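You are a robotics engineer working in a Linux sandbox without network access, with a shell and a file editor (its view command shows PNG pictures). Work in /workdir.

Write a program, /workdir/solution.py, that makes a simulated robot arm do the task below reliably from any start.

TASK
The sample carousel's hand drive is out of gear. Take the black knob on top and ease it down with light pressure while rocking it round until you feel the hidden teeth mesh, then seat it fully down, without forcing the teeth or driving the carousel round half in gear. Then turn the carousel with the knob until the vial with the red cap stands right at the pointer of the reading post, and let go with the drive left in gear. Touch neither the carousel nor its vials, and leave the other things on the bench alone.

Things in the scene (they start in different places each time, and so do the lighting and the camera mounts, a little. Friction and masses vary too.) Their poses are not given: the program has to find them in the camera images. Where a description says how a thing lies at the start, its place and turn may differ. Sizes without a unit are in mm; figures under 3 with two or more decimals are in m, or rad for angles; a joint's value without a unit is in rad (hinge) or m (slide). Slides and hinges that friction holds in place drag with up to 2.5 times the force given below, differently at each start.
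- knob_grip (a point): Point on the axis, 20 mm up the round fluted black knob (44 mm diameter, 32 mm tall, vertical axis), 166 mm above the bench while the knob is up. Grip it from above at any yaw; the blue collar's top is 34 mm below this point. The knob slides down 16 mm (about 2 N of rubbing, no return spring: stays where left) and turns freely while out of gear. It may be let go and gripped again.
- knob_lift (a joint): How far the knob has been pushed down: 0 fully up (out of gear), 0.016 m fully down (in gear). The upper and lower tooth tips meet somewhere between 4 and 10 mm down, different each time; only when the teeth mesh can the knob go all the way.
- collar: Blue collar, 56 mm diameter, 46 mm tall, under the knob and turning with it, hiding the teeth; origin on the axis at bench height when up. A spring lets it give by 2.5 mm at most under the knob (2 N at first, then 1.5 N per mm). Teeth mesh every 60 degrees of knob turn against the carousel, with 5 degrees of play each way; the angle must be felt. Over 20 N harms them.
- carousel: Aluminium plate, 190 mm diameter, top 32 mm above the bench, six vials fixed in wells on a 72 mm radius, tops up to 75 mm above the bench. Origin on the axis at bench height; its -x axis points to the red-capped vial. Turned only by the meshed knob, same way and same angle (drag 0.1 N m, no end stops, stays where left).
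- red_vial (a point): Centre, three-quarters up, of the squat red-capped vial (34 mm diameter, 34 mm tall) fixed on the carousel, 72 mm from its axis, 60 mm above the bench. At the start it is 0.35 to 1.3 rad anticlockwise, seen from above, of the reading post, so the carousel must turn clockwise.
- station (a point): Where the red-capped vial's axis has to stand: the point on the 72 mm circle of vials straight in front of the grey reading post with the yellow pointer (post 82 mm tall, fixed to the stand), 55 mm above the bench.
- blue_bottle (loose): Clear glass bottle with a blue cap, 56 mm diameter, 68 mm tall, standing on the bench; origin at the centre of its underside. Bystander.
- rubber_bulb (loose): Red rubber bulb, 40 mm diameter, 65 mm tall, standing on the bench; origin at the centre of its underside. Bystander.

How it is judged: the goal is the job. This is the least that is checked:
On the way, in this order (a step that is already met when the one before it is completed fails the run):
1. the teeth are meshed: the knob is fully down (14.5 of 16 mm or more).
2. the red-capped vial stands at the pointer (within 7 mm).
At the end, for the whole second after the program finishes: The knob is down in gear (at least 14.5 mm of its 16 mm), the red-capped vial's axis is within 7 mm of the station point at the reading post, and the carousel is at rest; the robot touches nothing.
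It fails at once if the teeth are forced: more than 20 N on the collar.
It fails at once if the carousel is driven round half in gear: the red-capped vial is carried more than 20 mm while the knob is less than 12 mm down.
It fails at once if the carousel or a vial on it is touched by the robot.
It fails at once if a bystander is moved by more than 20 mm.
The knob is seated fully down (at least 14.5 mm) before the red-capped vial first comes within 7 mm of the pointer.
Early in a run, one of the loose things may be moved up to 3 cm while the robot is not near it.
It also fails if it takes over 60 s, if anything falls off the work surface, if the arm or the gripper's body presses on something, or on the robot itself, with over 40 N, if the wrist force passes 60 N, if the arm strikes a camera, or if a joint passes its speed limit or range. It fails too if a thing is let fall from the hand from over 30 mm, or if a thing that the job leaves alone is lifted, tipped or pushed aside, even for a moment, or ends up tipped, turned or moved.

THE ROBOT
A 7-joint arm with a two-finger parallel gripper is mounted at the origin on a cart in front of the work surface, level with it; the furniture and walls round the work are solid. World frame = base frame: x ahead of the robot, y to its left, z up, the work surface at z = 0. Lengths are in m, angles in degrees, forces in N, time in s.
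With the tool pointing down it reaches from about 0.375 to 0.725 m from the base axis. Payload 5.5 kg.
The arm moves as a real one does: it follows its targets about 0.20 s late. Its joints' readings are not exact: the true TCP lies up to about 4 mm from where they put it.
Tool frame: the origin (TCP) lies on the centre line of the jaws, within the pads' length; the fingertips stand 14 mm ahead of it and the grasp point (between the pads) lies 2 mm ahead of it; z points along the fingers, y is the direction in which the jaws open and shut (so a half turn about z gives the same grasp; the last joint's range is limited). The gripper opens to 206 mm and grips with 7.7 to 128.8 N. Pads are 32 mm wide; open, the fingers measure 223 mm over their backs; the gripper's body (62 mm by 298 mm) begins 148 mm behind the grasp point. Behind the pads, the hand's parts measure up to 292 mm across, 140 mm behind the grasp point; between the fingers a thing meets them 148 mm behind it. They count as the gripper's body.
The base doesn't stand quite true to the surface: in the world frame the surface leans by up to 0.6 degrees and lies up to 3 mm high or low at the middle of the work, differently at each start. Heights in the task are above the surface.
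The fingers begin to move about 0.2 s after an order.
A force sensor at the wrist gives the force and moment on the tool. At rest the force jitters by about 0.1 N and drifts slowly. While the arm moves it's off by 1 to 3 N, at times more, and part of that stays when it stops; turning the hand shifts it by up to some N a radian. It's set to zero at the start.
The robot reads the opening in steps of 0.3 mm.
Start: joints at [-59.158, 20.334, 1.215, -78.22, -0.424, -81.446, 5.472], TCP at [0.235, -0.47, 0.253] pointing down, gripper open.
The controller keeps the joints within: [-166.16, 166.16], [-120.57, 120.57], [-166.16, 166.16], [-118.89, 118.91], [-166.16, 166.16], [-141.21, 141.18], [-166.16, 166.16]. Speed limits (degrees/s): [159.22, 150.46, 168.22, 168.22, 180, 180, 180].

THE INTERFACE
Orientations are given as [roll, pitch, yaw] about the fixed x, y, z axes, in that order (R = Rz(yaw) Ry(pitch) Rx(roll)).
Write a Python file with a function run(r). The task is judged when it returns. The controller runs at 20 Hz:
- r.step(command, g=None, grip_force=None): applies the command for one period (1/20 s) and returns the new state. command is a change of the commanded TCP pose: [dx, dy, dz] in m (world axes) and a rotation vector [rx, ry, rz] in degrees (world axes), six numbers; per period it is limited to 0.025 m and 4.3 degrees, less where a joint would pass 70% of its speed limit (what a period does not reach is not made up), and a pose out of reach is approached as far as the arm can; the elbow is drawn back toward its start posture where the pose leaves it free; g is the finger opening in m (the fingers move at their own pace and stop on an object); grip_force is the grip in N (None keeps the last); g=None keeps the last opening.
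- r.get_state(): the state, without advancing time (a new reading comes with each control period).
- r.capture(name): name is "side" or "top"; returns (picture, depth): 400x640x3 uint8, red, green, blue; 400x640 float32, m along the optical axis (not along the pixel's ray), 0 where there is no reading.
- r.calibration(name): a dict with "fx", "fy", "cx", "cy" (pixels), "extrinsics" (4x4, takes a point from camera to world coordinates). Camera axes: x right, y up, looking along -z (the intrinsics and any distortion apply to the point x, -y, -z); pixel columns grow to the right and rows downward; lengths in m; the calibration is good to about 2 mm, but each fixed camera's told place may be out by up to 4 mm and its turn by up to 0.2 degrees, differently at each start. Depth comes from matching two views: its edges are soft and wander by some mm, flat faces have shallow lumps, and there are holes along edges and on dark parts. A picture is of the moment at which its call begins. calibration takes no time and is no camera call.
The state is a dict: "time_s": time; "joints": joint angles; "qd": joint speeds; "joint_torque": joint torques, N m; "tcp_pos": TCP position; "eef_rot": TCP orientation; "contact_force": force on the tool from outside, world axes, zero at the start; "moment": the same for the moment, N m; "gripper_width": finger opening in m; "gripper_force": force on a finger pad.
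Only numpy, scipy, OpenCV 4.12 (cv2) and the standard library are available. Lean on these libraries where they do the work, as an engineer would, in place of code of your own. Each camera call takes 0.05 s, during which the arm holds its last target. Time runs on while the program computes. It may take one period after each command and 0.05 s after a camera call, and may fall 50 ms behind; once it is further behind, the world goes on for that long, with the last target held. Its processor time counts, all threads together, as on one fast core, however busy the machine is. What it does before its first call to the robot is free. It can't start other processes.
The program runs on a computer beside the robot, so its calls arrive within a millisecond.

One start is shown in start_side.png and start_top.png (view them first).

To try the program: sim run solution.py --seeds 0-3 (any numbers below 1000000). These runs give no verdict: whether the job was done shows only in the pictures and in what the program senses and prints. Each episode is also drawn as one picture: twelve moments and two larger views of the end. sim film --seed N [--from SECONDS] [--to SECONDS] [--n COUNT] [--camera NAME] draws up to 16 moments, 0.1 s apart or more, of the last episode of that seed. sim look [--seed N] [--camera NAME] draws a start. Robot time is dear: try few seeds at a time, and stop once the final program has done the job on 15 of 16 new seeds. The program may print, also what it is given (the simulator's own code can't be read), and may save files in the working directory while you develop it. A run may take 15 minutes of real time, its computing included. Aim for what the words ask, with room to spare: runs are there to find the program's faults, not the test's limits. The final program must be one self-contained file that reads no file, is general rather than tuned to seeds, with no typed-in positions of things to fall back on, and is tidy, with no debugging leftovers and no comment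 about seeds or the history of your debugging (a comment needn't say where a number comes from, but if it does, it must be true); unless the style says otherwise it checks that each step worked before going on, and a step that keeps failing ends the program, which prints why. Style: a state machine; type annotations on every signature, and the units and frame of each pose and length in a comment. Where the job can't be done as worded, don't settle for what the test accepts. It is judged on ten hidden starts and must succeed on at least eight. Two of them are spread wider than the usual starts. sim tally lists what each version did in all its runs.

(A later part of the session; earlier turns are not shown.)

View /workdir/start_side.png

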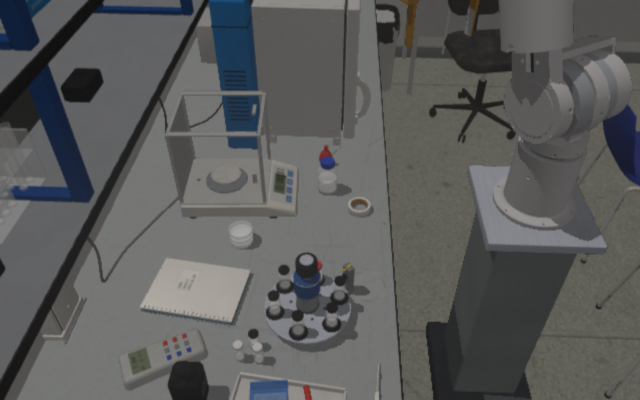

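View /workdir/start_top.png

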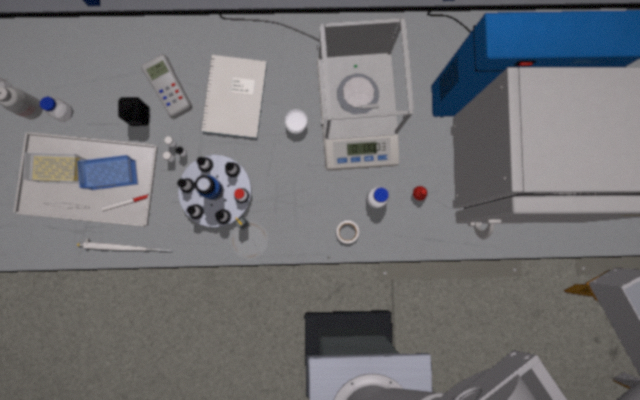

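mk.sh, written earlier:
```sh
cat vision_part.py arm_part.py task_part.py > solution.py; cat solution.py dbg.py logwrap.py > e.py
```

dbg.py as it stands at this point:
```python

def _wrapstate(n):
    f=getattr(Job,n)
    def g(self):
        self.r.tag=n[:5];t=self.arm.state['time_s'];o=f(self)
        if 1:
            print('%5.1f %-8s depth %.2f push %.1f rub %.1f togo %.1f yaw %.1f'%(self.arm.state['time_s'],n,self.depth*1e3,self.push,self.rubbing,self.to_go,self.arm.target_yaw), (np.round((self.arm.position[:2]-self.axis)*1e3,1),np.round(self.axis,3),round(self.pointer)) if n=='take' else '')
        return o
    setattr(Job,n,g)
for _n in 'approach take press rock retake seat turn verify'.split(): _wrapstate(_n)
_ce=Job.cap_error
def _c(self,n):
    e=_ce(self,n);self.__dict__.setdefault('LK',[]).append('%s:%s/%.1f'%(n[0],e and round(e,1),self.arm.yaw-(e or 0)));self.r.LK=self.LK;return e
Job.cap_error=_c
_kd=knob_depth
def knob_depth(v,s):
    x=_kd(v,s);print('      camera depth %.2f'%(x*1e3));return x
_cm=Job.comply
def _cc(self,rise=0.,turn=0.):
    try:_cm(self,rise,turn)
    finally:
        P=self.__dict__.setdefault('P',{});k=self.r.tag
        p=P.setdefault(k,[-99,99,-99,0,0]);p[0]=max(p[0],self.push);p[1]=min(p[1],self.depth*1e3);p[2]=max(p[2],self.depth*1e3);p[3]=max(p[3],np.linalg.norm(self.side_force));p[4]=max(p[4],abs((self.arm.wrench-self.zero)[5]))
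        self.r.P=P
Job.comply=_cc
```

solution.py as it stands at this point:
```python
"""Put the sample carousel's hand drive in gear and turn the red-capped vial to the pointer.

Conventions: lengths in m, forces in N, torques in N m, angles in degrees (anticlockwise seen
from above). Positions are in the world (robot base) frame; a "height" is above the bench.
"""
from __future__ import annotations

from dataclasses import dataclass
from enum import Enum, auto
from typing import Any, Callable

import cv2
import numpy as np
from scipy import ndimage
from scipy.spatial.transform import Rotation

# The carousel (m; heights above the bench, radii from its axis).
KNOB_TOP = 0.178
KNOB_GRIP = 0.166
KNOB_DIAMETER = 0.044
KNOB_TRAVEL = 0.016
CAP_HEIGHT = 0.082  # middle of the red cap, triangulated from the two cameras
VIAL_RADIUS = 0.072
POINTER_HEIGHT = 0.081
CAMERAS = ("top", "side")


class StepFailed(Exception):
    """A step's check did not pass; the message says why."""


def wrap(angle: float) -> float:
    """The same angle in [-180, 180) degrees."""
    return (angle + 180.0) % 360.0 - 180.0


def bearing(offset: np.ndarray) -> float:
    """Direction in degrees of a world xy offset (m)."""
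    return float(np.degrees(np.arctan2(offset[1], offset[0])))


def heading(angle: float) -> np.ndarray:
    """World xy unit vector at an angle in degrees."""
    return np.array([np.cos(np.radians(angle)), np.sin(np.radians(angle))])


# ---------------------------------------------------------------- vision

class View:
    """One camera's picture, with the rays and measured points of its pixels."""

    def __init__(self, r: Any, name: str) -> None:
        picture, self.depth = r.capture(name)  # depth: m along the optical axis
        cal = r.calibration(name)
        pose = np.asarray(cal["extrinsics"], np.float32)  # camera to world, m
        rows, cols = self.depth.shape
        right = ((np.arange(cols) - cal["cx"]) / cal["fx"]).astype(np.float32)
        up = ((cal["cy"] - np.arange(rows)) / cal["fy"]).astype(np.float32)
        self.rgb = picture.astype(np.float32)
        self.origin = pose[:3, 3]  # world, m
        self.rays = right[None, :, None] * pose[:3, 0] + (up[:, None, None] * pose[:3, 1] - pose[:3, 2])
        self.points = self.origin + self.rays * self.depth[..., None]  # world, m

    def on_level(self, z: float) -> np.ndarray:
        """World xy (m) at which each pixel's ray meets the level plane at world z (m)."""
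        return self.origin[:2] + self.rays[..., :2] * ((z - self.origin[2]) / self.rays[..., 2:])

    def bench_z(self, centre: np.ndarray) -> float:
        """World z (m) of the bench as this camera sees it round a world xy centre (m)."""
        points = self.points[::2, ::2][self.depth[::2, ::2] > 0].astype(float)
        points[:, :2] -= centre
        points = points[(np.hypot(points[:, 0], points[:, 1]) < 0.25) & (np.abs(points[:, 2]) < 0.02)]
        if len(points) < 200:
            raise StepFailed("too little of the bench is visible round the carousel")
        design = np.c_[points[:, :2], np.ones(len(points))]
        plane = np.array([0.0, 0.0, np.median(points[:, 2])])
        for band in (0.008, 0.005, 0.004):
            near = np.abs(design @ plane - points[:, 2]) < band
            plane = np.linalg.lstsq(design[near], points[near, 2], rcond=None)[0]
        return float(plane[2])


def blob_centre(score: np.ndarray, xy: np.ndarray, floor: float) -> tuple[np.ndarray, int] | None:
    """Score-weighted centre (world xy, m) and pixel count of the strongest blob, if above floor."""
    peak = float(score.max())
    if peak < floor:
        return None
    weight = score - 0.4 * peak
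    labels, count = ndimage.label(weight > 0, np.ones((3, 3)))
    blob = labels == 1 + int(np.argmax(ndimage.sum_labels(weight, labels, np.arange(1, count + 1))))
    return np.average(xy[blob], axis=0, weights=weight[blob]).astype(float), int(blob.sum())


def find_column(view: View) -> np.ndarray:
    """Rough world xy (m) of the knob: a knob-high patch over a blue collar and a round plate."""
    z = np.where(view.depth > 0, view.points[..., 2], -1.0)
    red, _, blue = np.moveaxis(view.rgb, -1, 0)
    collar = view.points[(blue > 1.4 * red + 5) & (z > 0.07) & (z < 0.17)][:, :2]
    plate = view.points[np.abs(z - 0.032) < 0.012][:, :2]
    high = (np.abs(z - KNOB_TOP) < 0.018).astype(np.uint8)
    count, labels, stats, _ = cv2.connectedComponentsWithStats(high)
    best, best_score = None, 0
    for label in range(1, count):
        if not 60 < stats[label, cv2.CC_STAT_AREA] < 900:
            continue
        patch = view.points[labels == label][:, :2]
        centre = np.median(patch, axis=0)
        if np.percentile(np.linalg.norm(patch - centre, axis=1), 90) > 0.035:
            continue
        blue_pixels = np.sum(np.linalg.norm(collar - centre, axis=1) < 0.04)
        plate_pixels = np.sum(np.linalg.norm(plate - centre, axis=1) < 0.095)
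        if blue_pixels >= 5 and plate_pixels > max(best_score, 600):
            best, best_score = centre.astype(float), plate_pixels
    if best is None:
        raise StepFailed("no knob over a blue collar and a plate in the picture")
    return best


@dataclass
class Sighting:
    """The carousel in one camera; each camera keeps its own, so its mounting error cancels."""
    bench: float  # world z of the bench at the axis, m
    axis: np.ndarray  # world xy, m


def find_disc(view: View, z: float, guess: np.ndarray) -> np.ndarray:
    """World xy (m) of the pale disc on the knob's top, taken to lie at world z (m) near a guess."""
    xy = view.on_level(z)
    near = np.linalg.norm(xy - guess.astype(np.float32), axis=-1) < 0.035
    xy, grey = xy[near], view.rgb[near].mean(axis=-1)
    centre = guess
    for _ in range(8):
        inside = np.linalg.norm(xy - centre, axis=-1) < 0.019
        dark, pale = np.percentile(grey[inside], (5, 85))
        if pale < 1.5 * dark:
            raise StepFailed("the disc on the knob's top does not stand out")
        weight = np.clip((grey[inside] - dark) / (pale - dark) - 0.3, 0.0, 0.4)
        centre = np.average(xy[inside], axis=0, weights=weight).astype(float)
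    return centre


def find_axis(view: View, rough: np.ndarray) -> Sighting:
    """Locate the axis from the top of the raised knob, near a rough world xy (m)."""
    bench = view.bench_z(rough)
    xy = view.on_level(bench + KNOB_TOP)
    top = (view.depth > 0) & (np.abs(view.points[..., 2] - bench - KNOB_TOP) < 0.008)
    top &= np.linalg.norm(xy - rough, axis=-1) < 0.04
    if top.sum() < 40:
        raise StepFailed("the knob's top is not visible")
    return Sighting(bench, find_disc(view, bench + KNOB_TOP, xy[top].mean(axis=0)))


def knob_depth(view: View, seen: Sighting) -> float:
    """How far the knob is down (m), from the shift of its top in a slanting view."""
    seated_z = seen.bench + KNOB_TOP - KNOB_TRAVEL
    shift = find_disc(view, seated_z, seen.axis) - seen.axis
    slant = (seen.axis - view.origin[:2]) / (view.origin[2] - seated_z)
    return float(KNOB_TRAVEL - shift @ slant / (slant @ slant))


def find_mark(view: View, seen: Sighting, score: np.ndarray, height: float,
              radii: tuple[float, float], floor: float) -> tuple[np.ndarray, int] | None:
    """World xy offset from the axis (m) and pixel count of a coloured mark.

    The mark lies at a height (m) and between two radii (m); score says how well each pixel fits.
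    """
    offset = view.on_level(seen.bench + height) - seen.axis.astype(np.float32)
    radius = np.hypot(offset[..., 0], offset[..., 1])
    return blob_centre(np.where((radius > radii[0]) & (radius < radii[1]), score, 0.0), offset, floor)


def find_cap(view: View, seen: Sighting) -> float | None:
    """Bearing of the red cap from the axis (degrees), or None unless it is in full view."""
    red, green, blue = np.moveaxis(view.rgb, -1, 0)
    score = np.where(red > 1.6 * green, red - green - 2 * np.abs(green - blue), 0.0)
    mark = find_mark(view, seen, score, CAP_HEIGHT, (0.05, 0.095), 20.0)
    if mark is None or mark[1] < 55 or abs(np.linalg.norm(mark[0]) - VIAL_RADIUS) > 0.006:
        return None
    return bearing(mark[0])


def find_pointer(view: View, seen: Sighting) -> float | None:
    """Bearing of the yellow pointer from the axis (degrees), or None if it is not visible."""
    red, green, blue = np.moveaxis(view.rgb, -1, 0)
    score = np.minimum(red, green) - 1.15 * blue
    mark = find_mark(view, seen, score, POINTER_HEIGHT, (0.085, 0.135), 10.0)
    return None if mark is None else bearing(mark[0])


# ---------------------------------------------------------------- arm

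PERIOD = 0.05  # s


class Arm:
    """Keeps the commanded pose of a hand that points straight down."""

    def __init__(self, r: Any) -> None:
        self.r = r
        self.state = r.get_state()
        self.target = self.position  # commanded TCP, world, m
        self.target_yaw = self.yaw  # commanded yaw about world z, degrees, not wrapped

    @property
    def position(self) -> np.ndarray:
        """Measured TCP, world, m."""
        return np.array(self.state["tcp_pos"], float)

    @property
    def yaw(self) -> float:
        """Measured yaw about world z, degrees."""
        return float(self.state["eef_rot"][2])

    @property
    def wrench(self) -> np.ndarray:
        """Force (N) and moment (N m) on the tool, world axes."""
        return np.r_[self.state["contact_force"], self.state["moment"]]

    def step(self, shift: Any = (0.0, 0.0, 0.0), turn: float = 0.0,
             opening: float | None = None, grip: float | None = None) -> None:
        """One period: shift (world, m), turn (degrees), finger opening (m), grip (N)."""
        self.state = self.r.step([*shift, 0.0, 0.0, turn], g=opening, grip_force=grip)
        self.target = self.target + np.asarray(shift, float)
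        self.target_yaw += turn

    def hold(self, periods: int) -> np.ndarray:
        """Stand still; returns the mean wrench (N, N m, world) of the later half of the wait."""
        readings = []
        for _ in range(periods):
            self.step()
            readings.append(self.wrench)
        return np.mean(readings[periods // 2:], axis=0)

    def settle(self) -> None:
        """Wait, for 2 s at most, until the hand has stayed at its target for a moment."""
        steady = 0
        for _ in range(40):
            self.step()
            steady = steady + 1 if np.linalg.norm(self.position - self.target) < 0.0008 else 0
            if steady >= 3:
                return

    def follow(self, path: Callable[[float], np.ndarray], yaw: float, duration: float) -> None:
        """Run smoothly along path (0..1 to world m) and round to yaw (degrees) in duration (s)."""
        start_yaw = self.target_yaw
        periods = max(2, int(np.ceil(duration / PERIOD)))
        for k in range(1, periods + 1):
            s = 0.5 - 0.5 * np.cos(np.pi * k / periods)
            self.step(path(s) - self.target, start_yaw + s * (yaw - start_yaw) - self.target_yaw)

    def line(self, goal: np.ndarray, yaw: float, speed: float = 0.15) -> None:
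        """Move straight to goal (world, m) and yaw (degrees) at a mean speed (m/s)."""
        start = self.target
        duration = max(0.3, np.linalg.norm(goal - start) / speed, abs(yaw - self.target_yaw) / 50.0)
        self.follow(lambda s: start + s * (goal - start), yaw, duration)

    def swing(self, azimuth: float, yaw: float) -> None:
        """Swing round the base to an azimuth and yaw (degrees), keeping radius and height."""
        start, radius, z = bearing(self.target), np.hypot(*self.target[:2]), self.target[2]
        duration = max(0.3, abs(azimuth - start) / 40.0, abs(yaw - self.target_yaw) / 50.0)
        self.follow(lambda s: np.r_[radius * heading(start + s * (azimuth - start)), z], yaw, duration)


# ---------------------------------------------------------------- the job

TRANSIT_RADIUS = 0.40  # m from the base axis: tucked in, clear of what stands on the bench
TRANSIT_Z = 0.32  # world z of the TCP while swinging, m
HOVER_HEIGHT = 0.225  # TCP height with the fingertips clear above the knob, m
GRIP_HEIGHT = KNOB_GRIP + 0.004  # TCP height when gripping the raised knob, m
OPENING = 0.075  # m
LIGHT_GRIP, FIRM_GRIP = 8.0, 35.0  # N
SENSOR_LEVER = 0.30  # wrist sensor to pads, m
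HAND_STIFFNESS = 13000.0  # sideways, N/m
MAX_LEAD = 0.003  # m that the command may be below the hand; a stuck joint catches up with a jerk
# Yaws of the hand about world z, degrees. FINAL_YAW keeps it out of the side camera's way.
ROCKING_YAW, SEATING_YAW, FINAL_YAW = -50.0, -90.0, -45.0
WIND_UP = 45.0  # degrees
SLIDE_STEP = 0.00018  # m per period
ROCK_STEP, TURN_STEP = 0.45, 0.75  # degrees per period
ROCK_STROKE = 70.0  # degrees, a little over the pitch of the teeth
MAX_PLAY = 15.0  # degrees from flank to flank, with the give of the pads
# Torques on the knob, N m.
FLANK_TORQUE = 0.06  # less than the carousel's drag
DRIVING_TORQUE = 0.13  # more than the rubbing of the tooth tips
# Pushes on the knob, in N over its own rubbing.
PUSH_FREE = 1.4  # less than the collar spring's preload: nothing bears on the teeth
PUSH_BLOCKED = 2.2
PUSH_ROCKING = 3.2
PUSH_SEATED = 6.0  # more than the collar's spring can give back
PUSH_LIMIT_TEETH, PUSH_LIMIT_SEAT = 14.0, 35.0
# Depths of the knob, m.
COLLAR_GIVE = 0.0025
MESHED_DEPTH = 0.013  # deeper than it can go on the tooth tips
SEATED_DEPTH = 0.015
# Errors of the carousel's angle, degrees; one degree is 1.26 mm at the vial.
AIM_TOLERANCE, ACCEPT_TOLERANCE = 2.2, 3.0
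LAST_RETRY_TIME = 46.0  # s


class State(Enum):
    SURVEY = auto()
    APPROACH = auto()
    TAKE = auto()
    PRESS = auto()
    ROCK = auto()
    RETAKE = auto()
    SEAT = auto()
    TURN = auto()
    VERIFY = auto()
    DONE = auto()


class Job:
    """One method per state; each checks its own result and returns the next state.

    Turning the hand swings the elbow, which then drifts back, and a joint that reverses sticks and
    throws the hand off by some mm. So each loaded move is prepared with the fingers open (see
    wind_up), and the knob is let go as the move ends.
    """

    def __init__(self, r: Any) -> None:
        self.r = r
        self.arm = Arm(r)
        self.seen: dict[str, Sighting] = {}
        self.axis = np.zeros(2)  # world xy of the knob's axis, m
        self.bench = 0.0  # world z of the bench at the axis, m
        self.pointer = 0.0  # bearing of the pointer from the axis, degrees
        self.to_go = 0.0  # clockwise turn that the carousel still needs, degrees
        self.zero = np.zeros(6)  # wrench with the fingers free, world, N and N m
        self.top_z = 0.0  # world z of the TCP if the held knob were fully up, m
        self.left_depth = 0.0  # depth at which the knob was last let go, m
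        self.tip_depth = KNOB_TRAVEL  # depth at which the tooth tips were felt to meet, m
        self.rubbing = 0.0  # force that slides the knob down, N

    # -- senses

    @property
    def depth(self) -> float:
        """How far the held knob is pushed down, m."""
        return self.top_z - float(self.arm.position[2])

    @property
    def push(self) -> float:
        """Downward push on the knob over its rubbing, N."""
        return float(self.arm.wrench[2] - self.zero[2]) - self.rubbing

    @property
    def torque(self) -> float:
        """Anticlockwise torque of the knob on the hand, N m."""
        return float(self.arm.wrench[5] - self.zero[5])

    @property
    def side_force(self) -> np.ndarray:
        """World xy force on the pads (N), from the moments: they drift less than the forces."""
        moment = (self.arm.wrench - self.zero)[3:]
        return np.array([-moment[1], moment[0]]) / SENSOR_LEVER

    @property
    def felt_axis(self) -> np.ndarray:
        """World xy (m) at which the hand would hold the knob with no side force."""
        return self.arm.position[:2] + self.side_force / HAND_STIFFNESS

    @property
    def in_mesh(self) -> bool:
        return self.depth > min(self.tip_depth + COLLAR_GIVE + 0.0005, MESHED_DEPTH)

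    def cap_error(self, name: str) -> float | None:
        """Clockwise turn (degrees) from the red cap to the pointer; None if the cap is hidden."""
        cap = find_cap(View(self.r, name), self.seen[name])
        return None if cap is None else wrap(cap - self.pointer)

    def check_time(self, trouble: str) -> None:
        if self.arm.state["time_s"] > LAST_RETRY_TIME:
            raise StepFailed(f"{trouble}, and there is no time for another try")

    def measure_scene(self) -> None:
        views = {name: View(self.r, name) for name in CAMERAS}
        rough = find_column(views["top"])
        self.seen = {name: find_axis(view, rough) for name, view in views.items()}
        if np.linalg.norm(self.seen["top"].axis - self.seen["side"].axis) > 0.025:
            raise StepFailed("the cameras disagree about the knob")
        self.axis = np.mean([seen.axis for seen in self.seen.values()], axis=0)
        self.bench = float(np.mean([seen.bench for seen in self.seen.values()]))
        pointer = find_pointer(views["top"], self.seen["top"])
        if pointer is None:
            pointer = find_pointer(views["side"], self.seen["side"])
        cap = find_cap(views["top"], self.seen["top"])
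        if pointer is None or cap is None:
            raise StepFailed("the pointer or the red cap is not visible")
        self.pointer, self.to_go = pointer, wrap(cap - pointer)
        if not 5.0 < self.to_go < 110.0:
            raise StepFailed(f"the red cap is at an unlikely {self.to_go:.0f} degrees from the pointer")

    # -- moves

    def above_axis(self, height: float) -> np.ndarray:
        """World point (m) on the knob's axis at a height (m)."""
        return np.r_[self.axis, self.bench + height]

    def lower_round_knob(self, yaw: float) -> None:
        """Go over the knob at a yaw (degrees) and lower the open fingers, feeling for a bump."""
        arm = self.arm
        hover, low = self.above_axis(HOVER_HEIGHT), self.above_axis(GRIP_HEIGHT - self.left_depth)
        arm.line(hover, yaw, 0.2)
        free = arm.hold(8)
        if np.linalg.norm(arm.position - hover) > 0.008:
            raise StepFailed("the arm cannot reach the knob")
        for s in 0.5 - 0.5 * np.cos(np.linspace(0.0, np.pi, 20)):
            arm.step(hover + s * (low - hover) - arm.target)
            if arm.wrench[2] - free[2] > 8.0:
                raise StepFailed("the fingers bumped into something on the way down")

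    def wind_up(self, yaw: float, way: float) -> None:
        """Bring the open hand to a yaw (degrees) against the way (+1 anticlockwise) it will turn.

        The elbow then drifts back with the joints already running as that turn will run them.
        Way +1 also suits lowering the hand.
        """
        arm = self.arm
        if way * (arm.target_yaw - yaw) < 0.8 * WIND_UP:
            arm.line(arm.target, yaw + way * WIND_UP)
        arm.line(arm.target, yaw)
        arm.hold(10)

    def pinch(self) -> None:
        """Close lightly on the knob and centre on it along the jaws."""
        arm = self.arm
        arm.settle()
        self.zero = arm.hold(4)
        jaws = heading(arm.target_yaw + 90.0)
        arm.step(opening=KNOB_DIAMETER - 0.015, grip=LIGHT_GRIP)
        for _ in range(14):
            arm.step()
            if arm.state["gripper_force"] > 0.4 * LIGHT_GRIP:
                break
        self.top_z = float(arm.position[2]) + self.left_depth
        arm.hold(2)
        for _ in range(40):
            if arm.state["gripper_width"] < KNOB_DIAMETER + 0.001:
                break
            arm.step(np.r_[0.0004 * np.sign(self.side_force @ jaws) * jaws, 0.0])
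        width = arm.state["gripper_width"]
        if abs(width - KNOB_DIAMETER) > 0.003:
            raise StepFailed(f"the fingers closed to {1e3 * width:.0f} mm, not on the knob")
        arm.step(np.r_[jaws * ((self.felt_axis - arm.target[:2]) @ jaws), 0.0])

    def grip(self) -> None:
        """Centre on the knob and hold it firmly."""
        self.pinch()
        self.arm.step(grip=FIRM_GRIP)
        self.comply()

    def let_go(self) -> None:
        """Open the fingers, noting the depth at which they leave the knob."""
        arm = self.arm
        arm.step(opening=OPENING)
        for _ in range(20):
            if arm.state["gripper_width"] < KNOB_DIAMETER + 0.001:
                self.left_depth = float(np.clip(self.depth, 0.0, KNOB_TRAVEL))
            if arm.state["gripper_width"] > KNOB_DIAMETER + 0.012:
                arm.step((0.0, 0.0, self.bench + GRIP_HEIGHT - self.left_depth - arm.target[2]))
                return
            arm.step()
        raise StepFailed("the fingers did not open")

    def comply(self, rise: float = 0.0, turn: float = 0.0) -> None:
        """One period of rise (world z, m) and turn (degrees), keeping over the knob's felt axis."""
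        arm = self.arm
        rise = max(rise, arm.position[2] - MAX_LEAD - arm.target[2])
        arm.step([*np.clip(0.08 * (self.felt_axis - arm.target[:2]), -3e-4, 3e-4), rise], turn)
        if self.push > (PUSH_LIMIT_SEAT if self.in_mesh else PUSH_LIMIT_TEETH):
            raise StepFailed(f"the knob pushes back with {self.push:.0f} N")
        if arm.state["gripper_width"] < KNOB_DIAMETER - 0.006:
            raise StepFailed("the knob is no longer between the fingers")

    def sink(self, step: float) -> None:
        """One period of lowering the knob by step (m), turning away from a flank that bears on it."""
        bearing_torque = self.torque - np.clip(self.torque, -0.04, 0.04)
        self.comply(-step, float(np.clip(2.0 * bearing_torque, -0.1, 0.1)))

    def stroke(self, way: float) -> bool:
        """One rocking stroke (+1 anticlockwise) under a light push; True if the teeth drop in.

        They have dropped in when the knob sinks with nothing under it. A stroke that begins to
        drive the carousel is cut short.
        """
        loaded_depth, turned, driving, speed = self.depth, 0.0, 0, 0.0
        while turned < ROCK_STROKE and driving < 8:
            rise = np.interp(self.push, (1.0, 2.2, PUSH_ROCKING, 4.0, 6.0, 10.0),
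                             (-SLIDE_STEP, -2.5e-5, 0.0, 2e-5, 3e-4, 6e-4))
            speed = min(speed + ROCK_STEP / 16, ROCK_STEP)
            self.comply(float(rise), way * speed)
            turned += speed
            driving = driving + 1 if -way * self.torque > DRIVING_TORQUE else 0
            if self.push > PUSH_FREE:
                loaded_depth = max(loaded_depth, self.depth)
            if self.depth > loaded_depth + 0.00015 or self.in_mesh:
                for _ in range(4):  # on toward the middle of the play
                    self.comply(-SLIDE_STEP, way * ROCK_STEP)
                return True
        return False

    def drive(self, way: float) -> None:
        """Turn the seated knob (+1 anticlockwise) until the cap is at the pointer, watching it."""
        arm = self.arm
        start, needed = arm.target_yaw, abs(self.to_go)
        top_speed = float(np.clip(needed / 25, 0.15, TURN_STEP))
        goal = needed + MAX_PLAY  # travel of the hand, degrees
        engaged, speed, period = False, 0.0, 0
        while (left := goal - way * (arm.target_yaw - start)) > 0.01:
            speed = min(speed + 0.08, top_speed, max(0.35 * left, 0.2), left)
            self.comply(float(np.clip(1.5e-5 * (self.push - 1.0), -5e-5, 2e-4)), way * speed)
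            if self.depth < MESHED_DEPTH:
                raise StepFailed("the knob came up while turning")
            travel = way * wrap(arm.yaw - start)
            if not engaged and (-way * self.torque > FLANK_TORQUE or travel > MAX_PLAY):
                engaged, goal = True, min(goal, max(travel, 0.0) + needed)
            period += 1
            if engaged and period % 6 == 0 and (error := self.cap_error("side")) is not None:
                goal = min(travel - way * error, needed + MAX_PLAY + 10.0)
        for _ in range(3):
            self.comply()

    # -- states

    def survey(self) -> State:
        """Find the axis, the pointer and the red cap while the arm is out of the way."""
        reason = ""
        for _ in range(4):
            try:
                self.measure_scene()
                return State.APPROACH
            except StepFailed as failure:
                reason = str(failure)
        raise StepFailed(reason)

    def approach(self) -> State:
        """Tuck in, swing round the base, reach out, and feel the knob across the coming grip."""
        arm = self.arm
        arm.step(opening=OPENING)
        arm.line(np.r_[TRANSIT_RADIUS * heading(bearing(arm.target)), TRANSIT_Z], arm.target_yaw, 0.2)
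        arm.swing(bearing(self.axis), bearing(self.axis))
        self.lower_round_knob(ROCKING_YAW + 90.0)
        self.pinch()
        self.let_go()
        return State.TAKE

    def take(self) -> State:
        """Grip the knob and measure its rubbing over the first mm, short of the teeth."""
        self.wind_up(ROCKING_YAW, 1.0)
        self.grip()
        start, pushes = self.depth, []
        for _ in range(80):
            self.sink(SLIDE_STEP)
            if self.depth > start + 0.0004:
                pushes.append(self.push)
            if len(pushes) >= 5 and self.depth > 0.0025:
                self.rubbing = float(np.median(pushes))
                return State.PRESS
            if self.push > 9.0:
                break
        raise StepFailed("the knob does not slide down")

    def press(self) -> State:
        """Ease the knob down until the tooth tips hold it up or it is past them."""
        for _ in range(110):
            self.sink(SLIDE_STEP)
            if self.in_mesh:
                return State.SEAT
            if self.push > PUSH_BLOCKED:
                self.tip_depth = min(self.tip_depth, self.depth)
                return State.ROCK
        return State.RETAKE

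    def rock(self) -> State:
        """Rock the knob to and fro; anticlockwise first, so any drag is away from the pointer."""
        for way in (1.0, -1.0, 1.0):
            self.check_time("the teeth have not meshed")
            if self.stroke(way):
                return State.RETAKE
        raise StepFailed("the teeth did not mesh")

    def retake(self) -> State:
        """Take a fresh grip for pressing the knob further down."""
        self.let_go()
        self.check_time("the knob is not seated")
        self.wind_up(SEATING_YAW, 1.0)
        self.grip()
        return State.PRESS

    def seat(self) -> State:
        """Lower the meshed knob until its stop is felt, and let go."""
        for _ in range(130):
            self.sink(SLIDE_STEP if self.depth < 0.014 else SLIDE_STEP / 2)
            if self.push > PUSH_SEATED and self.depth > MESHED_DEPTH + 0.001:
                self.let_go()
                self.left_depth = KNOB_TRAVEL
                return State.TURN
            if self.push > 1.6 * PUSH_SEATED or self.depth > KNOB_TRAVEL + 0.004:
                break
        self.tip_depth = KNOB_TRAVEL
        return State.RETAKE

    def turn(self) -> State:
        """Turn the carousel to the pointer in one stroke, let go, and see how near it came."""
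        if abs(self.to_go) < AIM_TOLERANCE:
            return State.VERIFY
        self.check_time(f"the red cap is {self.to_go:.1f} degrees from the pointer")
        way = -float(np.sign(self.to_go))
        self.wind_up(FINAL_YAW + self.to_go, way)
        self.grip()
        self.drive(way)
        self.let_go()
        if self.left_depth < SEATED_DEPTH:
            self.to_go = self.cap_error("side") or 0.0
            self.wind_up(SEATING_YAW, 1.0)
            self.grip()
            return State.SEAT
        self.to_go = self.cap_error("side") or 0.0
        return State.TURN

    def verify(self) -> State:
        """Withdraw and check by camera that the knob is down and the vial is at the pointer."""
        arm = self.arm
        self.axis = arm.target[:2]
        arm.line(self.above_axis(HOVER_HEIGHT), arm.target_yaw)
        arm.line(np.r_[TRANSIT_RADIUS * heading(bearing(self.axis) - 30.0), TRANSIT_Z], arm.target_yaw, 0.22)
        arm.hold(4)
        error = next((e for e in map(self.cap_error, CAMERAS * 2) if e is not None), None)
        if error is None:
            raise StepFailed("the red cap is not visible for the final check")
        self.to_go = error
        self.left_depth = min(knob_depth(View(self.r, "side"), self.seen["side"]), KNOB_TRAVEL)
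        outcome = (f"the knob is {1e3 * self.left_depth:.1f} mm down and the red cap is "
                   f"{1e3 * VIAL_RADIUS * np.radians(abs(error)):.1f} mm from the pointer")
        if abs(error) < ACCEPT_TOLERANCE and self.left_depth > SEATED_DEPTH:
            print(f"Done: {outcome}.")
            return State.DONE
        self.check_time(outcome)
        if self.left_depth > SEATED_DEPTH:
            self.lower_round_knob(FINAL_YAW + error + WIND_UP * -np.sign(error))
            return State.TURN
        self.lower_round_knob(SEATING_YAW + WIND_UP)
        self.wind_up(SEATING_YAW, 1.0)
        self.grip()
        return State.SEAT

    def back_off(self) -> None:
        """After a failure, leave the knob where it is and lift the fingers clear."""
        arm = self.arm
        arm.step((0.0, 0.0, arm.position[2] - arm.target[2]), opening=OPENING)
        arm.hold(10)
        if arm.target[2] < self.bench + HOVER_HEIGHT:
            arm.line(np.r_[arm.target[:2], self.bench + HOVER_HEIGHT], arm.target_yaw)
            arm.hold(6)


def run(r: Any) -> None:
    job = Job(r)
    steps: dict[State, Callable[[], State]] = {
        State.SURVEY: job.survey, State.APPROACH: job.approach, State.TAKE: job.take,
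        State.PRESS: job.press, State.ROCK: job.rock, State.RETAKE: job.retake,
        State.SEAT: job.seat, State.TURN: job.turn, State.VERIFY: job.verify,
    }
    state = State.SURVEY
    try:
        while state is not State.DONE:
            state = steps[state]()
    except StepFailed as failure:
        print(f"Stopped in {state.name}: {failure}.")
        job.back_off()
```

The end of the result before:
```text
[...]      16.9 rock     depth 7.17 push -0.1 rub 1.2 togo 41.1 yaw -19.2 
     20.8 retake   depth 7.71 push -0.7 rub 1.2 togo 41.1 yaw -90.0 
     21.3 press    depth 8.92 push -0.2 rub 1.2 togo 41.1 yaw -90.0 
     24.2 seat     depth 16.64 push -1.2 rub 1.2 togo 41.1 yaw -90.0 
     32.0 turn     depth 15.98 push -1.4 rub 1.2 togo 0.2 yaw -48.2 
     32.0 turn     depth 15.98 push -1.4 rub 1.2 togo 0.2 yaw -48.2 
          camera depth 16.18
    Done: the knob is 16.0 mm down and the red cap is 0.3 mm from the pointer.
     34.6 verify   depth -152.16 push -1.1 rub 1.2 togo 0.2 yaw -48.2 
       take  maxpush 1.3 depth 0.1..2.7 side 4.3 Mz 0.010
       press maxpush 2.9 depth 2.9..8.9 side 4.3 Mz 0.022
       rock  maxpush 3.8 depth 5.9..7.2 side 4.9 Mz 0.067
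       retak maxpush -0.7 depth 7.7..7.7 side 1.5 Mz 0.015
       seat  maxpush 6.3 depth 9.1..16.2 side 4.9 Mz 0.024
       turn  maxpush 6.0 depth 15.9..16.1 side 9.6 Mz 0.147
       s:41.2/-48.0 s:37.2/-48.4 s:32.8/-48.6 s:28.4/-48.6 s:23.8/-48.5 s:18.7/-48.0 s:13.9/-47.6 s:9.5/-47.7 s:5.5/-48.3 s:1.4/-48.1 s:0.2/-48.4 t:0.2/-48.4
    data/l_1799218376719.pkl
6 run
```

```bash
cd /workdir; cp task_part.py task_v3.py; python - <<'E'
s=open('task_part.py').read()
def between(a,b,new):
    global s
    i=s.index(a);j=s.index(b,i);s=s[:i]+new+s[j:]
def rep(a,b):
    global s
    assert a in s,a
    s=s.replace(a,b)
rep('''ROCK_STEP, TURN_STEP = 0.45, 0.75  # degrees per period
ROCK_STROKE = 70.0  # degrees, a little over the pitch of the teeth
''','''ROCK_STEP, TURN_STEP = 0.5, 0.75  # degrees per period
ROCK_ON, ROCK_BACK = 26, 4  # periods each way; the way back is too short to reverse the big joints
ROCK_SPAN = 70.0  # degrees, a little over the pitch of the teeth
''')
rep("LAST_RETRY_TIME = 46.0  # s","TIME_LIMIT = 59.0  # s")
between('    def check_time','    def measure_scene','''    def need_time(self, seconds: float, trouble: str) -> None:
        """Give up unless this many seconds are left."""
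        if self.arm.state["time_s"] + seconds > TIME_LIMIT:
            raise StepFailed(f"{trouble}, and there is no time left to put it right")

''')
between('    def stroke(','    def drive(','''    def rock_round(self, way: float) -> bool:
        """Rock the knob round (+1 anticlockwise) under a light push; True if the teeth drop in.

        They have dropped in when the knob sinks with nothing under it. The pass is cut short if it
        begins to drive the carousel.
        """
        loaded_depth, turned, driving, period = self.depth, 0.0, 0, 0
        while turned < ROCK_SPAN and driving < 8:
            rise = np.interp(self.push, (1.0, 2.2, PUSH_ROCKING, 4.0, 6.0, 10.0),
                             (-SLIDE_STEP, -2.5e-5, 0.0, 2e-5, 3e-4, 6e-4))
            onward = period % (ROCK_ON + ROCK_BACK) < ROCK_ON
            period += 1
            speed = ROCK_STEP * min(period / 16, 1.0) if onward else -ROCK_STEP
            self.comply(float(rise), way * speed)
            turned += speed
            driving = driving + 1 if -way * self.torque > DRIVING_TORQUE else 0
            if self.push > PUSH_FREE:
                loaded_depth = max(loaded_depth, self.depth)
            if self.depth > loaded_depth + 0.00015 or self.in_mesh:
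                for _ in range(4):  # on toward the middle of the play
                    self.comply(-SLIDE_STEP, way * ROCK_STEP)
                return True
        return False

''')
rep('''        """Rock the knob to and fro; anticlockwise first, so any drag is away from the pointer."""''','''        """Search for the mesh; anticlockwise first, so that any drag is away from the pointer."""''')
rep('''self.check_time("the teeth have not meshed")
            if self.stroke(way):''','''self.need_time(18.0, "the teeth have not meshed")
            if self.rock_round(way):''')
rep('self.check_time("the knob is not seated")','self.need_time(11.0, "the knob is not seated")')
between('        self.check_time(f"the red cap','    def verify','''        self.need_time(8.5 + abs(self.to_go) / 13.0, f"the red cap is {self.to_go:.1f} degrees off")
        way = -float(np.sign(self.to_go))
        self.wind_up(FINAL_YAW + self.to_go, way)
        self.grip()
        self.drive(way)
        self.let_go()
        self.to_go = self.cap_error("side") or 0.0  # a hidden cap is left to the final check
        return State.TURN if self.left_depth > SEATED_DEPTH else State.RETAKE

''')
between('        self.check_time(outcome)','    def back_off','''        self.need_time(12.0, outcome)
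        if self.left_depth > SEATED_DEPTH:
            self.lower_round_knob(FINAL_YAW + error - np.sign(error) * WIND_UP)
            return State.TURN
        self.lower_round_knob(SEATING_YAW + WIND_UP)
        return State.RETAKE

''')
rep('''        self.let_go()
        self.need_time(11''','''        self.need_time(11''')
rep('''            if self.rock_round(way):
''','''            if self.rock_round(way):
                self.let_go()
''')
rep('''                return State.ROCK
        return State.RETAKE''','''                return State.ROCK
        self.let_go()
        return State.RETAKE''')
rep('''        self.tip_depth = KNOB_TRAVEL
        return State.RETAKE''','''        self.let_go()
        self.tip_depth = KNOB_TRAVEL
        return State.RETAKE''')
rep('''            self.sink(SLIDE_STEP)
            if self.in_mesh:
                return State.SEAT
''','''            if self.in_mesh:
                return State.SEAT
            self.sink(SLIDE_STEP)
''')
open('task_part.py','w').write(s)
E
sh mk.sh; sim run e.py --seeds 20-25 | grep -v -e drawn -e 'retak ' -e 'take  max' -e printed -e approach -e "camera depth"
```

```text
seed 20: ran (36.3 s, 0.15 s of it while the program computed)
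  peaks (forces smoothed over 0.04 s; joint_speed as a share of its limit): {'wrist_N': 16.01, 'joint_speed': 0.4}
     12.3 take     depth 2.63 push 0.0 rub 2.8 togo 34.2 yaw -50.0 (array([-0.6,  3.4]), array([0.564, 0.314]), -175)
     14.2 press    depth 9.45 push 2.8 rub 2.8 togo 34.2 yaw -50.0 
     18.3 rock     depth 12.16 push -2.7 rub 2.8 togo 34.2 yaw -24.2 
     22.6 retake   depth 11.69 push -2.6 rub 2.8 togo 34.2 yaw -90.0 
     23.0 press    depth 12.59 push -0.2 rub 2.8 togo 34.2 yaw -90.0 
     25.0 seat     depth 16.71 push -2.7 rub 2.8 togo 34.2 yaw -90.0 
     32.3 turn     depth 16.03 push -2.9 rub 2.8 togo -0.1 yaw -51.1 
     32.3 turn     depth 16.03 push -2.9 rub 2.8 togo -0.1 yaw -51.1 
    Done: the knob is 15.9 mm down and the red cap is 0.3 mm from the pointer.
     34.8 verify   depth -152.24 push -2.8 rub 2.8 togo -0.3 yaw -51.1 
       press maxpush 2.8 depth 2.8..12.6 side 7.6 Mz 0.018
       rock  maxpush 3.6 depth 9.6..11.3 side 7.0 Mz 0.074
       seat  maxpush 6.5 depth 12.8..16.2 side 4.4 Mz 0.018
       turn  maxpush 4.8 depth 16.0..16.1 side 8.3 Mz 0.171
       s:33.4/-51.5 s:28.7/-51.4 s:24.1/-51.3 s:19.6/-51.3 s:15.1/-51.3 s:10.5/-51.2 s:6.0/-51.2 s:1.7/-51.1 s:-0.1/-51.1 t:-0.3/-50.9
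    data/l_1799218498082.pkl
seed 21: ran (38.9 s, 0.15 s of it while the program computed)
  peaks (forces smoothed over 0.04 s; joint_speed as a share of its limit): {'wrist_N': 11.23, 'joint_speed': 0.4}
     12.5 take     depth 2.62 push 0.0 rub 1.2 togo 61.9 yaw -50.0 (array([ 1.6, -1.2]), array([0.578, 0.349]), 159)
     13.9 press    depth 7.65 push 2.7 rub 1.2 togo 61.9 yaw -50.0 
     18.7 rock     depth 11.18 push -1.1 rub 1.2 togo 61.9 yaw -17.2 
     22.3 retake   depth 11.25 push -0.1 rub 1.2 togo 61.9 yaw -90.0 
     22.3 press    depth 11.25 push -0.1 rub 1.2 togo 61.9 yaw -90.0 
     24.9 seat     depth 16.81 push -1.1 rub 1.2 togo 61.9 yaw -90.0 
     34.8 turn     depth 16.20 push -1.0 rub 1.2 togo 0.3 yaw -50.6 
     34.8 turn     depth 16.20 push -1.0 rub 1.2 togo 0.3 yaw -50.6 
    Done: the knob is 15.9 mm down and the red cap is 0.1 mm from the pointer.
     37.4 verify   depth -151.14 push -0.9 rub 1.2 togo 0.1 yaw -50.6 
       press maxpush 2.7 depth 2.8..7.7 side 4.8 Mz 0.024
       rock  maxpush 5.1 depth 7.8..10.6 side 6.7 Mz 0.083
       seat  maxpush 6.2 depth 11.2..16.3 side 4.1 Mz 0.027
       turn  maxpush 3.9 depth 15.9..16.0 side 10.2 Mz 0.165
       s:60.3/-50.7 s:55.7/-50.6 s:50.7/-50.1 s:45.0/-48.9 s:41.2/-49.6 s:37.0/-49.9 s:32.6/-50.0 s:28.1/-50.1 s:23.7/-50.2 s:19.3/-50.2 s:14.9/-50.3 s:10.4/-50.3 s:6.2/-50.6 s:1.9/-50.6 s:0.3/-50.8 t:0.1/-50.8
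    data/l_1799218510702.pkl
seed 22: ran (37.7 s, 0.15 s of it while the program computed)
  peaks (forces smoothed over 0.04 s; joint_speed as a share of its limit): {'wrist_N': 16.49, 'joint_speed': 0.4}
     12.3 take     depth 2.55 push -0.0 rub 1.5 togo 56.9 yaw -50.0 (array([1.9, 1.6]), array([0.543, 0.347]), -164)
     13.0 press    depth 4.91 push 2.9 rub 1.5 togo 56.9 yaw -50.0 
     17.3 rock     depth 7.45 push -1.4 rub 1.5 togo 56.9 yaw -22.2 
     20.8 retake   depth 7.08 push -0.2 rub 1.5 togo 56.9 yaw -90.0 
     21.3 press    depth 8.04 push 0.3 rub 1.5 togo 56.9 yaw -90.0 
     24.4 seat     depth 16.63 push -1.1 rub 1.5 togo 56.9 yaw -90.0 
     33.7 turn     depth 16.23 push -1.4 rub 1.5 togo 0.3 yaw -49.1 
     33.7 turn     depth 16.23 push -1.4 rub 1.5 togo 0.3 yaw -49.1 
    Done: the knob is 16.0 mm down and the red cap is 1.8 mm from the pointer.
     36.2 verify   depth -153.34 push -1.5 rub 1.5 togo 1.4 yaw -49.1 
       press maxpush 2.9 depth 2.6..8.0 side 6.8 Mz 0.029
       rock  maxpush 3.7 depth 5.0..6.4 side 6.8 Mz 0.084
       seat  maxpush 6.6 depth 8.2..16.1 side 4.8 Mz 0.021
       turn  maxpush 4.7 depth 15.9..16.1 side 8.5 Mz 0.176
       s:None/4.6 s:None/0.0 s:45.1/-49.6 s:39.8/-48.8 s:35.0/-48.5 s:31.5/-49.5 s:27.2/-49.7 s:22.5/-49.5 s:18.0/-49.5 s:13.4/-49.4 s:8.8/-49.3 s:4.1/-49.1 s:0.3/-49.2 t:1.4/-50.5
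    data/l_1799218514397.pkl
seed 23: ran (37.53 s, 0.08 s of it while the program computed)
  peaks (forces smoothed over 0.04 s; joint_speed as a share of its limit): {'wrist_N': 12.31, 'joint_speed': 0.4}
     11.7 take     depth 2.56 push 0.1 rub 2.0 togo 60.2 yaw -50.0 (array([0.1, 1. ]), array([0.524, 0.233]), 154)
     13.5 press    depth 8.85 push 2.7 rub 2.0 togo 60.2 yaw -50.0 
     18.3 rock     depth 11.15 push -2.0 rub 2.0 togo 60.2 yaw -16.8 
     21.7 retake   depth 11.02 push -2.1 rub 2.0 togo 60.2 yaw -90.0 
     22.1 press    depth 11.86 push -0.4 rub 2.0 togo 60.2 yaw -90.0 
     24.3 seat     depth 16.87 push -2.3 rub 2.0 togo 60.2 yaw -90.0 
     33.9 turn     depth 16.29 push -2.1 rub 2.0 togo 0.0 yaw -49.2 
     33.9 turn     depth 16.29 push -2.1 rub 2.0 togo 0.0 yaw -49.2 
    Done: the knob is 16.0 mm down and the red cap is 0.2 mm from the pointer.
     36.1 verify   depth -148.29 push -2.1 rub 2.0 togo 0.2 yaw -49.2 
       press maxpush 2.7 depth 2.7..11.9 side 5.2 Mz 0.014
       rock  maxpush 4.0 depth 9.0..10.4 side 4.7 Mz 0.078
       seat  maxpush 7.0 depth 12.1..16.2 side 4.6 Mz 0.018
       turn  maxpush 4.5 depth 15.9..16.0 side 7.2 Mz 0.147
       s:57.0/-49.0 s:52.3/-48.9 s:47.5/-48.7 s:43.1/-48.7 s:38.6/-48.8 s:34.0/-48.6 s:29.3/-48.4 s:24.9/-48.5 s:20.4/-48.5 s:15.8/-48.4 s:11.4/-48.5 s:7.1/-48.8 s:3.1/-49.2 s:0.0/-49.2 t:0.2/-49.5
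    data/l_1799218511460.pkl
seed 24: ran (36.51 s, 0.16 s of it while the program computed)
  peaks (forces smoothed over 0.04 s; joint_speed as a share of its limit): {'wrist_N': 12.17, 'joint_speed': 0.4}
     11.8 take     depth 2.51 push 0.1 rub 2.4 togo 51.0 yaw -50.0 (array([ 2.1, -0.4]), array([0.531, 0.25 ]), 174)
     12.5 press    depth 4.86 push 2.7 rub 2.4 togo 51.0 yaw -50.0 
     17.0 rock     depth 7.07 push -2.6 rub 2.4 togo 51.0 yaw -20.2 
     20.3 retake   depth 6.80 push -2.2 rub 2.4 togo 51.0 yaw -90.0 
     20.8 press    depth 8.02 push -0.1 rub 2.4 togo 51.0 yaw -90.0 
     24.1 seat     depth 16.83 push -2.6 rub 2.4 togo 51.0 yaw -90.0 
     32.8 turn     depth 16.31 push -2.2 rub 2.4 togo -0.3 yaw -46.6 
     32.8 turn     depth 16.31 push -2.2 rub 2.4 togo -0.3 yaw -46.6 
    Done: the knob is 16.0 mm down and the red cap is 2.2 mm from the pointer.
     35.0 verify   depth -150.11 push -2.0 rub 2.4 togo 1.8 yaw -46.6 
       press maxpush 2.7 depth 2.7..8.0 side 6.4 Mz 0.022
       rock  maxpush 4.0 depth 5.0..6.2 side 6.4 Mz 0.073
       seat  maxpush 6.4 depth 8.2..16.3 side 5.2 Mz 0.027
       turn  maxpush 4.3 depth 15.9..16.0 side 6.1 Mz 0.133
       s:46.8/-48.1 s:41.9/-47.8 s:37.6/-48.0 s:32.4/-47.3 s:27.4/-46.8 s:22.8/-46.7 s:18.2/-46.6 s:13.7/-46.7 s:9.3/-46.7 s:4.5/-46.4 s:1.1/-46.6 s:-0.3/-46.3 t:1.8/-48.5
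    data/l_1799218556205.pkl
seed 25: ran (32.18 s, 0.13 s of it while the program computed)
  peaks (forces smoothed over 0.04 s; joint_speed as a share of its limit): {'wrist_N': 15.41, 'joint_speed': 0.4}
     12.7 take     depth 2.51 push -0.0 rub 3.3 togo 25.5 yaw -50.0 (array([ 3.4, -2.2]), array([0.579, 0.223]), 175)
     13.2 press    depth 4.26 push 2.8 rub 3.3 togo 25.5 yaw -50.0 
     15.2 rock     depth 6.70 push -3.1 rub 3.3 togo 25.5 yaw -40.8 
     18.4 retake   depth 6.31 push -2.7 rub 3.3 togo 25.5 yaw -90.0 
     18.9 press    depth 7.44 push 0.5 rub 3.3 togo 25.5 yaw -90.0 
     22.2 seat     depth 16.75 push -3.2 rub 3.3 togo 25.5 yaw -90.0 
     28.3 turn     depth 16.00 push -3.2 rub 3.3 togo 0.4 yaw -44.3 
     28.3 turn     depth 16.00 push -3.2 rub 3.3 togo 0.4 yaw -44.3 
    Done: the knob is 16.0 mm down and the red cap is 1.1 mm from the pointer.
     30.7 verify   depth -151.85 push -3.1 rub 3.3 togo -0.9 yaw -44.3 
       press maxpush 2.8 depth 2.7..7.4 side 6.3 Mz 0.029
       rock  maxpush 3.6 depth 4.4..5.1 side 6.0 Mz 0.066
       seat  maxpush 6.8 depth 7.6..16.2 side 4.7 Mz 0.043
       turn  maxpush 4.3 depth 16.0..16.1 side 6.9 Mz 0.143
       s:24.6/-44.4 s:21.9/-44.4 s:17.1/-44.0 s:12.6/-44.0 s:8.3/-44.2 s:3.9/-44.3 s:0.4/-44.6 t:-0.9/-43.5
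    data/l_1799218556641.pkl
6 run
```

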